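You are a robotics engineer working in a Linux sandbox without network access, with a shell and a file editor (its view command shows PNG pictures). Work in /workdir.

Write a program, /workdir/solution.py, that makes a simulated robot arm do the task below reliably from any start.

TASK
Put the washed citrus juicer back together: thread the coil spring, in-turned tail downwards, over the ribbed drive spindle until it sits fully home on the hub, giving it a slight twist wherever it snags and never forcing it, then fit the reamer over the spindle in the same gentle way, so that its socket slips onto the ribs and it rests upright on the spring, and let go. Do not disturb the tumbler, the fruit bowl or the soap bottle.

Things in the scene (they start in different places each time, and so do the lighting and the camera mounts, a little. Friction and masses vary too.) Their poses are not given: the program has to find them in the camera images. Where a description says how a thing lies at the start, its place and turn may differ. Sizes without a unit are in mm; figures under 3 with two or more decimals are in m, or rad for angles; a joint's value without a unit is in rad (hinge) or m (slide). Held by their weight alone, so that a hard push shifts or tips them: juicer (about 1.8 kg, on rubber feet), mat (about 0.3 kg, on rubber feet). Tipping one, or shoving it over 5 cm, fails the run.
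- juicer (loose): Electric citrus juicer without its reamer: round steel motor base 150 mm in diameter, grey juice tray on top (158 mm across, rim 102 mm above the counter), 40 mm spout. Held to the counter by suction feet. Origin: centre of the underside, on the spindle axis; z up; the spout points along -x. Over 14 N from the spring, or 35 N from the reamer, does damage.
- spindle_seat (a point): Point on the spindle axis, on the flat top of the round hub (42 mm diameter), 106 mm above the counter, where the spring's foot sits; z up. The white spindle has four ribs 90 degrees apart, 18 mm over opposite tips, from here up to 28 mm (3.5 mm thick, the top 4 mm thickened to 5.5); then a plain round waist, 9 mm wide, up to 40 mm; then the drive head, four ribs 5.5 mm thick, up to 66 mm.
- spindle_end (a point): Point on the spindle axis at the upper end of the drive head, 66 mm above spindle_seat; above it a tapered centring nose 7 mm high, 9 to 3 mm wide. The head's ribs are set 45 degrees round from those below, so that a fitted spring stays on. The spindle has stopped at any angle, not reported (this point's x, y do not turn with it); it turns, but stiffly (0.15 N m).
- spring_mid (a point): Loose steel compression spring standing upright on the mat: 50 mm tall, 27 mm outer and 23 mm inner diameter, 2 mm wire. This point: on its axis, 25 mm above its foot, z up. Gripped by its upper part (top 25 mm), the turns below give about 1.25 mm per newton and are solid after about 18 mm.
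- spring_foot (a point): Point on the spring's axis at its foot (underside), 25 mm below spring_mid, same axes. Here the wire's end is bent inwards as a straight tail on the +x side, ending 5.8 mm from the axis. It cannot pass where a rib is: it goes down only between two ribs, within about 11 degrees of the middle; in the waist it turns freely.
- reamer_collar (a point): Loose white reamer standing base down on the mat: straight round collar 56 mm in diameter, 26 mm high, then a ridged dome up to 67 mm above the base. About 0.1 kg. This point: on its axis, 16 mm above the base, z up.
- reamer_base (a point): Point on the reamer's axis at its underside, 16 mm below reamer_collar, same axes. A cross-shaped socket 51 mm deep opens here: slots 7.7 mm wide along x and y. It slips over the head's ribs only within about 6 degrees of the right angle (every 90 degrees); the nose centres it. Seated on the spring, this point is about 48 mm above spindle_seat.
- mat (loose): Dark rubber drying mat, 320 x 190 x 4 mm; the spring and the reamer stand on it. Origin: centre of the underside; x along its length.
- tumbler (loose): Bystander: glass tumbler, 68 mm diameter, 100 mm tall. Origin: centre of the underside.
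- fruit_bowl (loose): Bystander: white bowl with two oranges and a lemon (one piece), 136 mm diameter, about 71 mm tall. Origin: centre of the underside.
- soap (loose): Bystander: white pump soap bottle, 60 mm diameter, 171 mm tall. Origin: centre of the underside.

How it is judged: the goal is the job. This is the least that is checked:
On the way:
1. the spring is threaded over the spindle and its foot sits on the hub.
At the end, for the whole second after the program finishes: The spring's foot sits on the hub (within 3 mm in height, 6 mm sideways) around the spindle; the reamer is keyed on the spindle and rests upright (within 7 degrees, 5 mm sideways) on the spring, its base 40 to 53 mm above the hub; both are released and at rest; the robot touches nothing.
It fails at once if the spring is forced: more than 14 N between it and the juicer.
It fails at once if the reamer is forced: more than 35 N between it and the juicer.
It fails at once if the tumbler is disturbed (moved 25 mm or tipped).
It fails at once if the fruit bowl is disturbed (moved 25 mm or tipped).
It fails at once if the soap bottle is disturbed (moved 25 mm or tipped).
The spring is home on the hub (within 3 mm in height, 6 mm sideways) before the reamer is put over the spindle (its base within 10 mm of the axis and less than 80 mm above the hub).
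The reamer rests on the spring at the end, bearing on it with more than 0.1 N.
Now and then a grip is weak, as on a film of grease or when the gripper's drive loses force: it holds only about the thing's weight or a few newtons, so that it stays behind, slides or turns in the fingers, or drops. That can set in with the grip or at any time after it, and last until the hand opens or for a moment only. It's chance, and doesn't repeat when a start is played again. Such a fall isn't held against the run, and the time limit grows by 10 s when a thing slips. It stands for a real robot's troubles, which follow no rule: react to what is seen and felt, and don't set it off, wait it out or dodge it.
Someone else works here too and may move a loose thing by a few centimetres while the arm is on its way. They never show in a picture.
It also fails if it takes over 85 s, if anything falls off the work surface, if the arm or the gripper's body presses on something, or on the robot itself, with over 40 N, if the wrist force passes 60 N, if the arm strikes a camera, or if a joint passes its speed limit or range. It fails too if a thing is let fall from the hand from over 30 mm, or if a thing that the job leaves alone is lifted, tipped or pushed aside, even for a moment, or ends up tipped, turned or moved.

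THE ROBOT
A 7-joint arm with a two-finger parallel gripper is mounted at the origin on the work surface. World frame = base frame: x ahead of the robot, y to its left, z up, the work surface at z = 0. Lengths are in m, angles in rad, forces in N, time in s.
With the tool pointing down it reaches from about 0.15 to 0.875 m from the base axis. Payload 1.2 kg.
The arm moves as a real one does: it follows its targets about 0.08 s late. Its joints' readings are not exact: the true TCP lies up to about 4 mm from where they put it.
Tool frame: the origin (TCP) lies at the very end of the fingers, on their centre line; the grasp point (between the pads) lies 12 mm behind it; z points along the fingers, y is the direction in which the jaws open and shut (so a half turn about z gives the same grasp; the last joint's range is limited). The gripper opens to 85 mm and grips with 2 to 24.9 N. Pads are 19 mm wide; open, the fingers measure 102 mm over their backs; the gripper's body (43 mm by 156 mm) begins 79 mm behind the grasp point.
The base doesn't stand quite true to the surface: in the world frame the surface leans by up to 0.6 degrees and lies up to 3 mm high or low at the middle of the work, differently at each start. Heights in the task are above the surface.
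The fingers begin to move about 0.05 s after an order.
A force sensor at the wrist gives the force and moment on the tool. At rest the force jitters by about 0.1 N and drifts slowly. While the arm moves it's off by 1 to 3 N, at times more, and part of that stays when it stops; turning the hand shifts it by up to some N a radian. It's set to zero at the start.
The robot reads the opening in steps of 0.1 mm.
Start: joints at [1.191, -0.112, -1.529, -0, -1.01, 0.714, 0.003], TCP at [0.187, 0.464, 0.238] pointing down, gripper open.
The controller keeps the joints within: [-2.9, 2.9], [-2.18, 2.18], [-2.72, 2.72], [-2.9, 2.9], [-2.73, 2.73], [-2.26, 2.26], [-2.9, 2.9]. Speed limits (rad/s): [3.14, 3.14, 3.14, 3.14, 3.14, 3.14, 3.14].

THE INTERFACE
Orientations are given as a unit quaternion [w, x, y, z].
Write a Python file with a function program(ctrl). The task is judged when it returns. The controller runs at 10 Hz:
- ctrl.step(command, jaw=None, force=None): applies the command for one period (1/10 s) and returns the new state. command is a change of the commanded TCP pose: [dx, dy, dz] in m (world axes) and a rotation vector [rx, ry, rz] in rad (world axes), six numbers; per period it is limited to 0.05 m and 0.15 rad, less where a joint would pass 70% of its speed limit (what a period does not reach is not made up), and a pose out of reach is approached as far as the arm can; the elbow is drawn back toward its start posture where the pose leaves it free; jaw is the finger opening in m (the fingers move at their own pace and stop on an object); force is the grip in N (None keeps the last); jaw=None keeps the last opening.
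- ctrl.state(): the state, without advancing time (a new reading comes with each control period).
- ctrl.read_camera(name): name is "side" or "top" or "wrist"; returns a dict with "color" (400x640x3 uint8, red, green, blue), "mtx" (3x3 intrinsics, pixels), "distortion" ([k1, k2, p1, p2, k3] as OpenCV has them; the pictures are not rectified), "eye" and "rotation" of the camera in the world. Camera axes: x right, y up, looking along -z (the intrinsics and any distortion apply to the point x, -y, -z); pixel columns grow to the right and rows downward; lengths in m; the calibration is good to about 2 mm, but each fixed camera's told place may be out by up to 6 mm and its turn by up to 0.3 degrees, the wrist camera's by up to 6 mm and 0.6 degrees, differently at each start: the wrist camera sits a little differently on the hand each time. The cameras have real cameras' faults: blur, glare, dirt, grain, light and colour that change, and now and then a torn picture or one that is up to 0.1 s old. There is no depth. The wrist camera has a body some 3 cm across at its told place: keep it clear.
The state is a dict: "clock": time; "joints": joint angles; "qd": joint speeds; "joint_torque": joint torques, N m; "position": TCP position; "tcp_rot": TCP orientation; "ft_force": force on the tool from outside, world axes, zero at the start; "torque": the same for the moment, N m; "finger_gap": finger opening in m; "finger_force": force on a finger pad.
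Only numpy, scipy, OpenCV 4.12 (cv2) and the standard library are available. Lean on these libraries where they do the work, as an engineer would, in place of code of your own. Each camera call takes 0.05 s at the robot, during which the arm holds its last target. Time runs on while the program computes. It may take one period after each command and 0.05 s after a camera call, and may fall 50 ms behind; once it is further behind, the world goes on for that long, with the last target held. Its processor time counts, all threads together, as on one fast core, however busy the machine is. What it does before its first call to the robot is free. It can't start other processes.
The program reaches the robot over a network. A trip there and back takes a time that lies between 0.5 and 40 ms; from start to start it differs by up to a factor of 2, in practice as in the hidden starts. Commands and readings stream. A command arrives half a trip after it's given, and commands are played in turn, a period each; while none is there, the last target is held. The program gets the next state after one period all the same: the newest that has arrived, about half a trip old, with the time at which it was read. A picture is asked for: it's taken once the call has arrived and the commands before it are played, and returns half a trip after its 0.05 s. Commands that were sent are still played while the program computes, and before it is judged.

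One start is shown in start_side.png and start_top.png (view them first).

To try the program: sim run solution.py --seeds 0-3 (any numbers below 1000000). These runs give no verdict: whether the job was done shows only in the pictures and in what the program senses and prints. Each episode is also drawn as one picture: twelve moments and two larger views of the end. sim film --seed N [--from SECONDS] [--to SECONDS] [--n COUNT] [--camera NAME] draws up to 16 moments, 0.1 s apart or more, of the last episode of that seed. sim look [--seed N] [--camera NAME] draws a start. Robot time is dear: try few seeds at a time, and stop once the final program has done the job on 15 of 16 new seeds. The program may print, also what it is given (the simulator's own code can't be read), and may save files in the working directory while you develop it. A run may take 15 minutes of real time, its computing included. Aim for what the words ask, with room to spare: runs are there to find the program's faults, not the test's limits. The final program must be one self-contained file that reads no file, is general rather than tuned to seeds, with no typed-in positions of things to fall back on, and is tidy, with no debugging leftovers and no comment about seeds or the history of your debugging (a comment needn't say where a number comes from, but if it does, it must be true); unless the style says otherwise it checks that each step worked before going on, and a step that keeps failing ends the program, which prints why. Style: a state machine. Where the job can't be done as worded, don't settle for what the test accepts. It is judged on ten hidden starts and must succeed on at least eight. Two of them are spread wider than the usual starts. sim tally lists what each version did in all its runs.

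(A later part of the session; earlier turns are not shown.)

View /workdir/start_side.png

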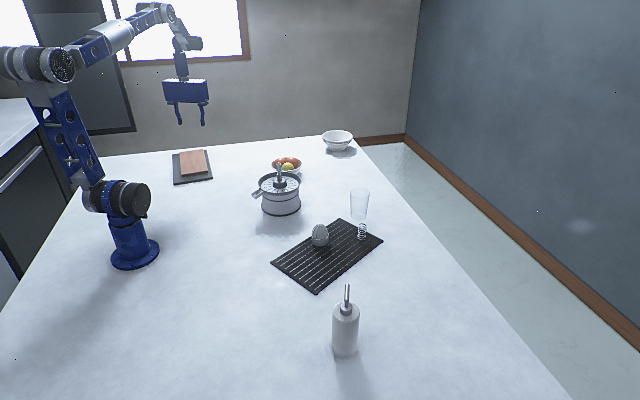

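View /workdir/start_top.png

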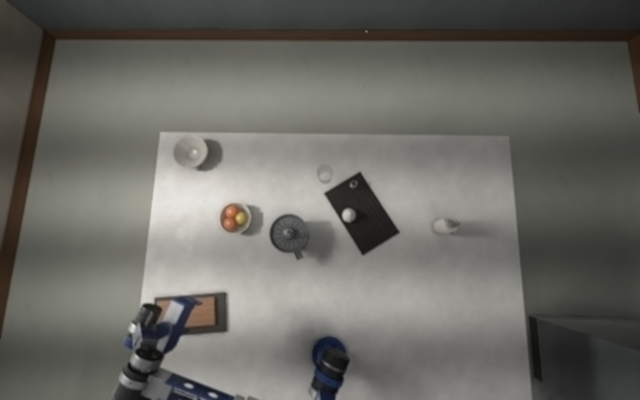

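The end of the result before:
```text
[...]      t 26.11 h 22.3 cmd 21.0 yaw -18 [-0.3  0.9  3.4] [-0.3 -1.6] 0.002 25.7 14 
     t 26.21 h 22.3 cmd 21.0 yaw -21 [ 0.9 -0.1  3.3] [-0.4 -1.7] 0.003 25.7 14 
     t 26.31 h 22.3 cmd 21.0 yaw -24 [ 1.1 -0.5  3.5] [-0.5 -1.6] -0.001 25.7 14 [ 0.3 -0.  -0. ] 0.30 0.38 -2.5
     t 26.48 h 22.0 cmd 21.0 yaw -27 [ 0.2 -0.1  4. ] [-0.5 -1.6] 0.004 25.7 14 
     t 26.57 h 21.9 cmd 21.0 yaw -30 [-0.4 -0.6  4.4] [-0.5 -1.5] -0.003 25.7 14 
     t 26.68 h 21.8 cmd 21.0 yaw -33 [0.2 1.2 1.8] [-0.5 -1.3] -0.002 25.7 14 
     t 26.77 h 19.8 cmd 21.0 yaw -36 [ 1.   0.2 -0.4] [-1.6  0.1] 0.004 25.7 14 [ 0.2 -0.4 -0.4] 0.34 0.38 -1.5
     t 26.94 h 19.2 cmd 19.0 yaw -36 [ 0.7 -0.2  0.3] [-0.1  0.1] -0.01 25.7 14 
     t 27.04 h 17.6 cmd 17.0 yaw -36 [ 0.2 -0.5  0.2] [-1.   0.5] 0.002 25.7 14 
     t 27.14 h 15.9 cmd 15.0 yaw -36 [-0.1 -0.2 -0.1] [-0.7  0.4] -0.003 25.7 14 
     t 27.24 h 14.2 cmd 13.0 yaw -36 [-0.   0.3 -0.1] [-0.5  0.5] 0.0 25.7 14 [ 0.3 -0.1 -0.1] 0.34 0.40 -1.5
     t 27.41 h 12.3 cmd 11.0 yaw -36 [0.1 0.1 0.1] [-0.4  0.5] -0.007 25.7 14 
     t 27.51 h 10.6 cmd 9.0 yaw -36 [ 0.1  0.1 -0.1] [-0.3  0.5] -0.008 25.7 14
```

View /workdir/pics/film_8_4.png

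```bash
cd /workdir; grep '^     t' out.txt | tail -n +151 | awk '$4>0' | grep -E ' (5[45]\.[0-9]) 20' | cut -c1-110; cp out.txt out_a.txt
```

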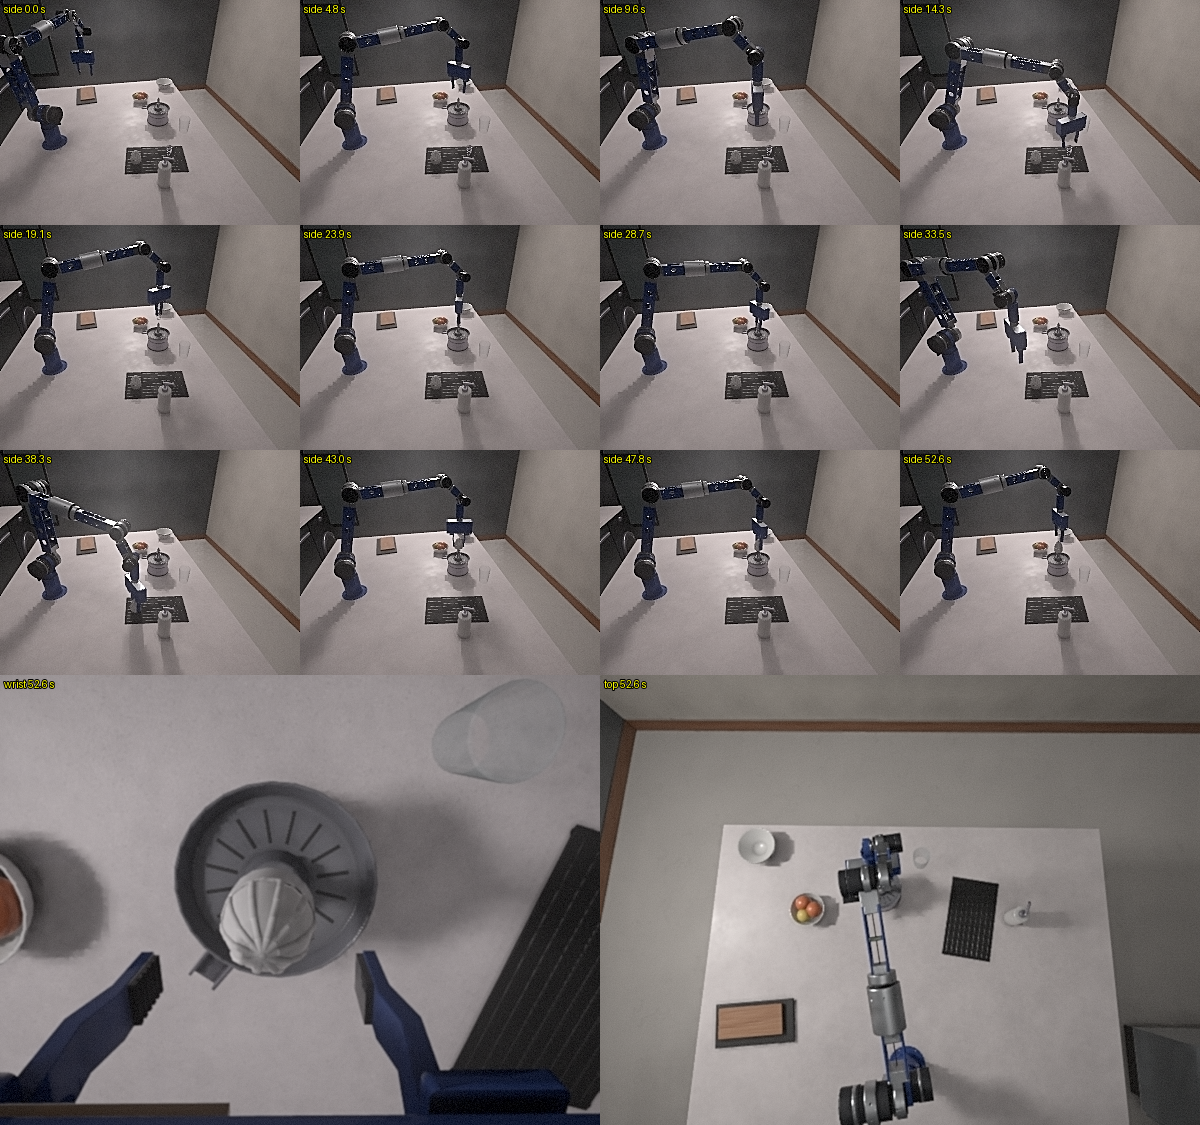

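```text
     t 42.27 h 77.1 cmd 77.0 yaw 0 [0. 0. 0.] [ 0.1 -0.1] 0.0 55.8 20 [0.1 0.3 0.7] 0.47 0.47 -0.0
     t 42.43 h 76.8 cmd 76.1 yaw 0 [ 0.1  0.2 -0.2] [ 0.  -0.2] 0.005 55.8 20 
     t 42.53 h 75.8 cmd 75.2 yaw 0 [ 0.1 -0.1  0.2] [-0.3 -0.1] -0.002 55.8 20 
     t 42.63 h 75.0 cmd 74.3 yaw 0 [-0.3  0.4  0.2] [-0.3 -0.1] 0.007 55.8 20 
     t 42.73 h 74.3 cmd 73.5 yaw 0 [-0.   0.1 -0.1] [-0.3 -0.1] -0.007 55.8 20 [ 0.1  0.1 -0. ] 0.47 0.47 -0.0
     t 42.90 h 73.5 cmd 72.5 yaw 0 [0.2 0.4 0.1] [-0.2 -0.1] 0.001 55.8 20 
     t 43.00 h 72.6 cmd 71.7 yaw 0 [-0.4  0.2 -0.4] [-0.3 -0.1] -0.011 55.8 20 
     t 43.10 h 71.5 cmd 70.7 yaw 0 [ 0.1  0.4 -0.5] [-0.3 -0.1] 0.004 55.8 20 
     t 43.20 h 70.5 cmd 69.7 yaw 0 [0.2 0.4 0.4] [-0.3 -0.1] -0.004 55.8 20 [ 0.  -0.1 -0.4] 0.47 0.47 -0.0
     t 43.37 h 69.5 cmd 68.9 yaw 0 [-0.3  0.2  0.1] [-0.3 -0.1] -0.0 55.8 20 
     t 43.47 h 68.7 cmd 68.0 yaw 0 [-0.3  0.1  0.4] [-0.3 -0.1] 0.007 55.8 20 
     t 43.57 h 67.8 cmd 67.1 yaw 0 [ 0.4  0.5 -0.1] [-0.3 -0.1] -0.007 55.8 20 
     t 43.67 h 67.6 cmd 66.2 yaw 0 [-0.1 -0.   2.1] [-0.3 -0.1] -0.003 55.8 20 [ 0.  -0.  -0.4] 0.48 0.48 -0.0
     t 43.83 h 67.5 cmd 65.7 yaw 0 [-0.4  0.1  3.6] [-0.3 -0.1] 0.0 55.8 20 
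     t 43.93 h 67.4 cmd 65.6 yaw -2 [-1.2  0.1  5.1] [-0.2 -0.1] 0.02 55.8 20 
     t 44.03 h 67.4 cmd 65.7 yaw -5 [-0.6  0.1  5.1] [ 0.  -0.2] 0.011 55.8 20 
     t 44.13 h 67.4 cmd 65.8 yaw -7 [-0.2  0.   4.7] [ 0.2 -0.2] 0.008 55.8 20 [ 0.2 -0.2 -0.2] 0.50 0.50 1.0
     t 44.30 h 67.4 cmd 65.9 yaw -10 [-0.3  0.2  5.2] [ 0.3 -0.3] 0.008 55.8 20 
     t 44.40 h 67.3 cmd 66.0 yaw -12 [0.3 0.3 5.1] [ 0.4 -0.3] 0.009 55.8 20 
     t 44.50 h 67.3 cmd 66.1 yaw -15 [0.2 0.7 4.3] [ 0.5 -0.4] 0.004 55.8 20 
     t 44.60 h 67.3 cmd 66.1 yaw -17 [ 0.1 -0.3  4.4] [ 0.6 -0.4] 0.004 55.8 20 [ 0.2 -0.1 -0. ] 0.49 0.49 1.0
     t 44.76 h 67.1 cmd 66.1 yaw -20 [-0.  -0.7  4.8] [ 0.8 -0.5] 0.005 55.8 20 
     t 44.86 h 67.1 cmd 66.1 yaw -22 [ 0.5 -0.1  4.5] [ 0.9 -0.6] 0.003 55.8 20 
     t 44.96 h 67.0 cmd 66.1 yaw -25 [-0.4 -0.5  4. ] [ 1.1 -0.9] -0.003 55.8 20 
     t 45.06 h 66.9 cmd 66.0 yaw -27 [0.4 0.  3.9] [ 1.2 -1.2] 0.016 55.8 20 [ 0.  -0.  -0.8] 0.51 0.51 1.0
     t 45.22 h 65.4 cmd 65.9 yaw -30 [ 0.1 -0.7 -0.3] [ 0.  -0.9] 0.006 55.8 20 
     t 45.32 h 63.6 cmd 64.9 yaw -30 [ 0.4 -0.1  0.1] [-1.  -0.2] 0.001 55.8 20 
     t 45.42 h 63.1 cmd 64.1 yaw -30 [ 0.1  0.2 -0.2] [-0.7  0.2] -0.001 55.8 20 
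     t 45.52 h 62.7 cmd 63.1 yaw -30 [-0.1  0.3  0.1] [-1.   0.2] 0.003 55.8 20 [-0.  -0.  -0.6] 0.50 0.50 -0.
     t 45.67 h 62.3 cmd 61.6 yaw -30 [-0.1 -0.4  0.3] [-0.4  0.1] -0.012 55.8 20 
     t 45.77 h 61.2 cmd 60.1 yaw -30 [-0.  -0.2 -0. ] [-0.3  0.1] -0.005 55.8 20 
     t 45.88 h 59.7 cmd 58.6 yaw -30 [ 0.1 -0.1  0.3] [-0.3  0.1] -0.001 55.8 20 
     t 45.98 h 58.3 cmd 57.1 yaw -30 [-0.2  0.1  0.1] [-0.3  0.1] 0.006 55.8 20 [-0.  -0.  -0.7] 0.52 0.52 -0.
     t 46.13 h 56.7 cmd 55.6 yaw -30 [-0.5  0.1 -0.1] [-0.2  0.1] 0.007 55.8 20 
     t 46.23 h 55.4 cmd 54.1 yaw -30 [0.1 0.1 0.3] [-0.2  0.1] 0.009 55.8 20 
     t 46.33 h 53.8 cmd 52.6 yaw -30 [-0.   0.4  0. ] [-0.2  0.1] -0.002 55.8 20 
     t 46.43 h 52.3 cmd 51.1 yaw -30 [-0.2 -0.2 -0.1] [-0.2  0.1] 0.005 55.8 20 [-0.   0.  -1.3] 0.53 0.55 2.5
     t 46.59 h 50.9 cmd 49.6 yaw -30 [0.1 0.  0.1] [-0.2  0.1] -0.005 55.8 20 
     t 46.69 h 49.9 cmd 48.1 yaw -30 [-0.  -0.1  1. ] [-0.2  0.1] 0.008 55.8 20 
     t 46.79 h 48.8 cmd 46.6 yaw -30 [-0.2  0.3  2.4] [-0.2  0.1] -0.003 55.8 20 
     t 42.68 h 77.0 cmd 77.0 yaw 0 [0. 0. 0.] [0.4 0.2] 0.0 54.5 20 [ 0.  -0.  -0.1] 0.45 0.45 1.0
     t 42.85 h 76.8 cmd 76.1 yaw 0 [0.5 0.2 0.1] [0.4 0.2] 0.0 54.5 20 
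     t 42.95 h 75.9 cmd 75.2 yaw 0 [-0.1  0.1 -0.1] [0.1 0.2] 0.006 54.5 20 
     t 43.05 h 75.1 cmd 74.3 yaw 0 [ 0.2  0.6 -0.2] [0.2 0.2] 0.005 54.5 20 
     t 43.15 h 74.3 cmd 73.4 yaw 0 [-0.   0.2 -0.2] [0.2 0.2] 0.005 54.5 20 [0.1 0.1 0.2] 0.46 0.47 1.5
     t 43.32 h 73.2 cmd 72.4 yaw 0 [-0.2  0.1 -0.4] [0.2 0.2] 0.008 54.5 20 
     t 43.42 h 72.3 cmd 71.4 yaw 0 [-0.4  0.1  0. ] [0.2 0.2] 0.003 54.5 20 
     t 43.52 h 71.2 cmd 70.5 yaw 0 [-0.3  0.1 -0.3] [0.1 0.2] 0.005 54.5 20 
     t 43.62 h 70.3 cmd 69.6 yaw 0 [ 0.   0.3 -0.2] [0.2 0.1] 0.007 54.5 20 [ 0.   0.  -0.3] 0.47 0.47 1.0
     t 43.78 h 69.3 cmd 68.7 yaw 0 [ 0.6  0.5 -0.4] [0.2 0.2] 0.006 54.5 20 
     t 43.88 h 68.7 cmd 67.7 yaw 0 [0.1 0.1 0.9] [0.3 0.2] -0.002 54.5 20 
     t 43.98 h 68.6 cmd 67.0 yaw 0 [0.2 0.4 2.6] [0.3 0.2] -0.003 54.5 20 
     t 44.08 h 68.6 cmd 66.6 yaw -2 [0.2 1.  3.8] [0.3 0.2] 0.013 54.5 20 [ 0.1  0.  -0.2] 0.45 0.47 4.5
     t 44.24 h 68.5 cmd 66.4 yaw -5 [-1.2 -0.1  5. ] [0.4 0.1] 0.025 54.5 20 
     t 44.34 h 68.5 cmd 66.5 yaw -7 [-1.2 -0.1  5.8] [0.6 0.1] 0.017 54.5 20 
     t 44.44 h 68.5 cmd 66.8 yaw -10 [-1.   0.3  5.7] [0.7 0. ] 0.015 54.5 20 
     t 44.54 h 68.5 cmd 67.0 yaw -12 [-0.8 -0.1  6. ] [ 0.8 -0. ] 0.012 54.5 20 [-0.1 -0.3 -1.3] 0.45 0.45 1.0
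     t 44.71 h 68.6 cmd 67.3 yaw -15 [-0.3  0.4  5.5] [ 0.9 -0.1] 0.01 54.5 20 
     t 44.81 h 68.6 cmd 67.5 yaw -17 [-0.1  1.1  5.5] [ 0.9 -0.2] 0.017 54.5 20 
     t 44.91 h 68.6 cmd 67.7 yaw -20 [-0.5  0.9  6.1] [ 0.9 -0.2] 0.023 54.5 20 
     t 45.01 h 68.6 cmd 68.0 yaw -22 [-1.1  0.7  6. ] [ 1.  -0.3] 0.011 54.5 20 [-0.  -0.3 -0.8] 0.44 0.44 1.0
     t 45.17 h 68.6 cmd 68.4 yaw -25 [-0.2  0.9  5.4] [ 0.9 -0.4] 0.013 54.5 20 
     t 45.27 h 68.6 cmd 68.5 yaw -27 [-0.3  0.6  6. ] [ 0.9 -0.5] 0.018 54.5 20 
     t 45.38 h 68.6 cmd 68.8 yaw -30 [-0.1  0.5  6.4] [ 0.9 -0.6] 0.016 54.5 20 
     t 45.48 h 68.6 cmd 69.2 yaw -32 [-0.5  1.2  5.7] [ 0.8 -0.7] 0.021 54.5 20 [-0.3 -0.6 -2.2] 0.45 0.46 2.0
     t 45.63 h 68.6 cmd 69.5 yaw -35 [-0.6  0.7  6.1] [ 0.8 -0.8] 0.023 54.5 20 
     t 45.73 h 68.6 cmd 69.8 yaw -37 [-0.2  0.6  5.6] [ 0.7 -0.9] 0.023 54.5 20 
     t 45.83 h 68.5 cmd 70.0 yaw -40 [0.2 0.2 6.6] [ 0.6 -0.9] 0.021 54.5 20 
     t 45.93 h 68.5 cmd 70.4 yaw -42 [-0.3  1.3  6.5] [ 0.5 -1. ] 0.019 54.5 20 [-0.2 -0.4 -1.5] 0.42 0.43 3.5
     t 46.09 h 68.6 cmd 70.8 yaw -45 [-0.3  0.9  4.3] [ 0.5 -1.1] 0.029 54.5 20 
     t 46.19 h 68.6 cmd 70.8 yaw -47 [-1.   0.5  4.1] [ 0.4 -1.2] 0.014 54.5 20 
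     t 46.29 h 68.6 cmd 70.7 yaw -50 [-0.5  0.6  3.2] [ 0.3 -1.3] 0.017 54.5 20 
     t 46.39 h 68.5 cmd 70.4 yaw -52 [-0.5  1.   3.5] [ 0.2 -1.4] 0.009 54.5 20 [-0.2 -0.3 -1. ] 0.42 0.42 1.0
     t 46.56 h 68.5 cmd 70.2 yaw -55 [-0.5  1.4  3.8] [-0.  -1.5] 0.017 54.5 20 
     t 46.66 h 68.5 cmd 70.1 yaw -57 [-0.5  1.5  3.3] [-0.2 -1.6] 0.016 54.5 20 
     t 46.76 h 68.5 cmd 69.8 yaw -60 [0.1 2.  3.2] [-0.4 -1.7] 0.024 54.5 20 
     t 46.86 h 68.5 cmd 69.6 yaw -62 [0.6 1.9 3. ] [-0.6 -1.8] 0.012 54.5 20 [-0.3 -0.4 -1.6] 0.45 0.45 0.5
     t 47.02 h 68.4 cmd 69.3 yaw -65 [0.1 1.2 2.2] [-0.9 -1.8] 0.017 54.5 20 
     t 47.12 h 68.4 cmd 68.8 yaw -65 [-0.9  1.   3. ] [-0.9 -1.7] 0.016 54.5 20 
     t 47.23 h 68.4 cmd 68.5 yaw -67 [-0.9  1.1  3.1] [-0.8 -1.7] 0.023 54.5 20 
     t 47.33 h 67.7 cmd 68.2 yaw -70 [-1.3  1.9 -0.5] [ 0.2 -1.3] 0.01 54.5 20 [-0.3 -0.3 -1.6] 0.45 0.45 2.0
     t 47.48 h 67.4 cmd 67.2 yaw -70 [-0.3  1.2 -0.4] [ 0.4 -0.5] 0.016 54.5 20 
     t 47.58 h 67.4 cmd 66.2 yaw -70 [-0.8  1.8 -0.2] [ 0.8 -0.1] 0.016 54.5 20 
     t 47.68 h 66.8 cmd 65.3 yaw -70 [-0.3  1.3 -0.3] [ 0.7 -0. ] 0.017 54.5 20 
     t 47.78 h 65.7 cmd 64.3 yaw -70 [ 0.   1.4 -0.2] [0.6 0. ] 0.014 54.5 20 [-0.2 -0.2 -0.9] 0.43 0.44 2.0
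     t 47.94 h 64.3 cmd 63.4 yaw -70 [-0.2  1.6  0.1] [0.5 0.2] 0.017 54.5 20 
     t 48.04 h 63.3 cmd 62.5 yaw -70 [-0.4  1.7  0.2] [0.5 0.2] 0.029 54.5 20 
     t 48.14 h 62.3 cmd 61.7 yaw -70 [-0.7  1.5 -0.3] [0.3 0.3] 0.018 54.5 20 
     t 48.24 h 61.3 cmd 60.2 yaw -70 [-0.3  1.  -0.1] [0.3 0.3] 0.015 54.5 20 [-0.2 -0.3 -0.8] 0.45 0.45 1.0
     t 48.41 h 59.7 cmd 58.7 yaw -70 [-0.1  1.7  0. ] [0.3 0.3] 0.015 54.5 20 
     t 48.51 h 58.4 cmd 57.2 yaw -70 [ 0.5  1.4 -0.4] [0.2 0.3] 0.015 54.5 20 
     t 48.61 h 56.8 cmd 55.7 yaw -70 [-0.4  1.7 -0.4] [0.2 0.3] 0.009 54.5 20 
     t 48.71 h 55.3 cmd 54.2 yaw -70 [-0.6  1.2 -0.8] [0.2 0.3] 0.013 54.5 20 [-0.2 -0.4 -0.7] 0.46 0.46 1.0
     t 48.88 h 53.7 cmd 52.7 yaw -70 [0.2 1.6 0.1] [0.2 0.3] 0.015 54.5 20 
     t 48.98 h 52.4 cmd 51.2 yaw -70 [-0.1  1.5  0.5] [0.2 0.3] 0.011 54.5 20 
     t 49.08 h 51.2 cmd 49.7 yaw -70 [0.  1.8 0.7] [0.2 0.3] 0.018 54.5 20 
     t 49.17 h 50.2 cmd 48.2 yaw -70 [-0.6  1.4  1.6] [0.2 0.3] 0.019 54.5 20 [-0.1 -0.4 -0.6] 0.48 0.48 1.0
     t 49.33 h 49.0 cmd 46.7 yaw -70 [-0.2  1.4  3.1] [0.2 0.3] 0.018 54.5 20
```

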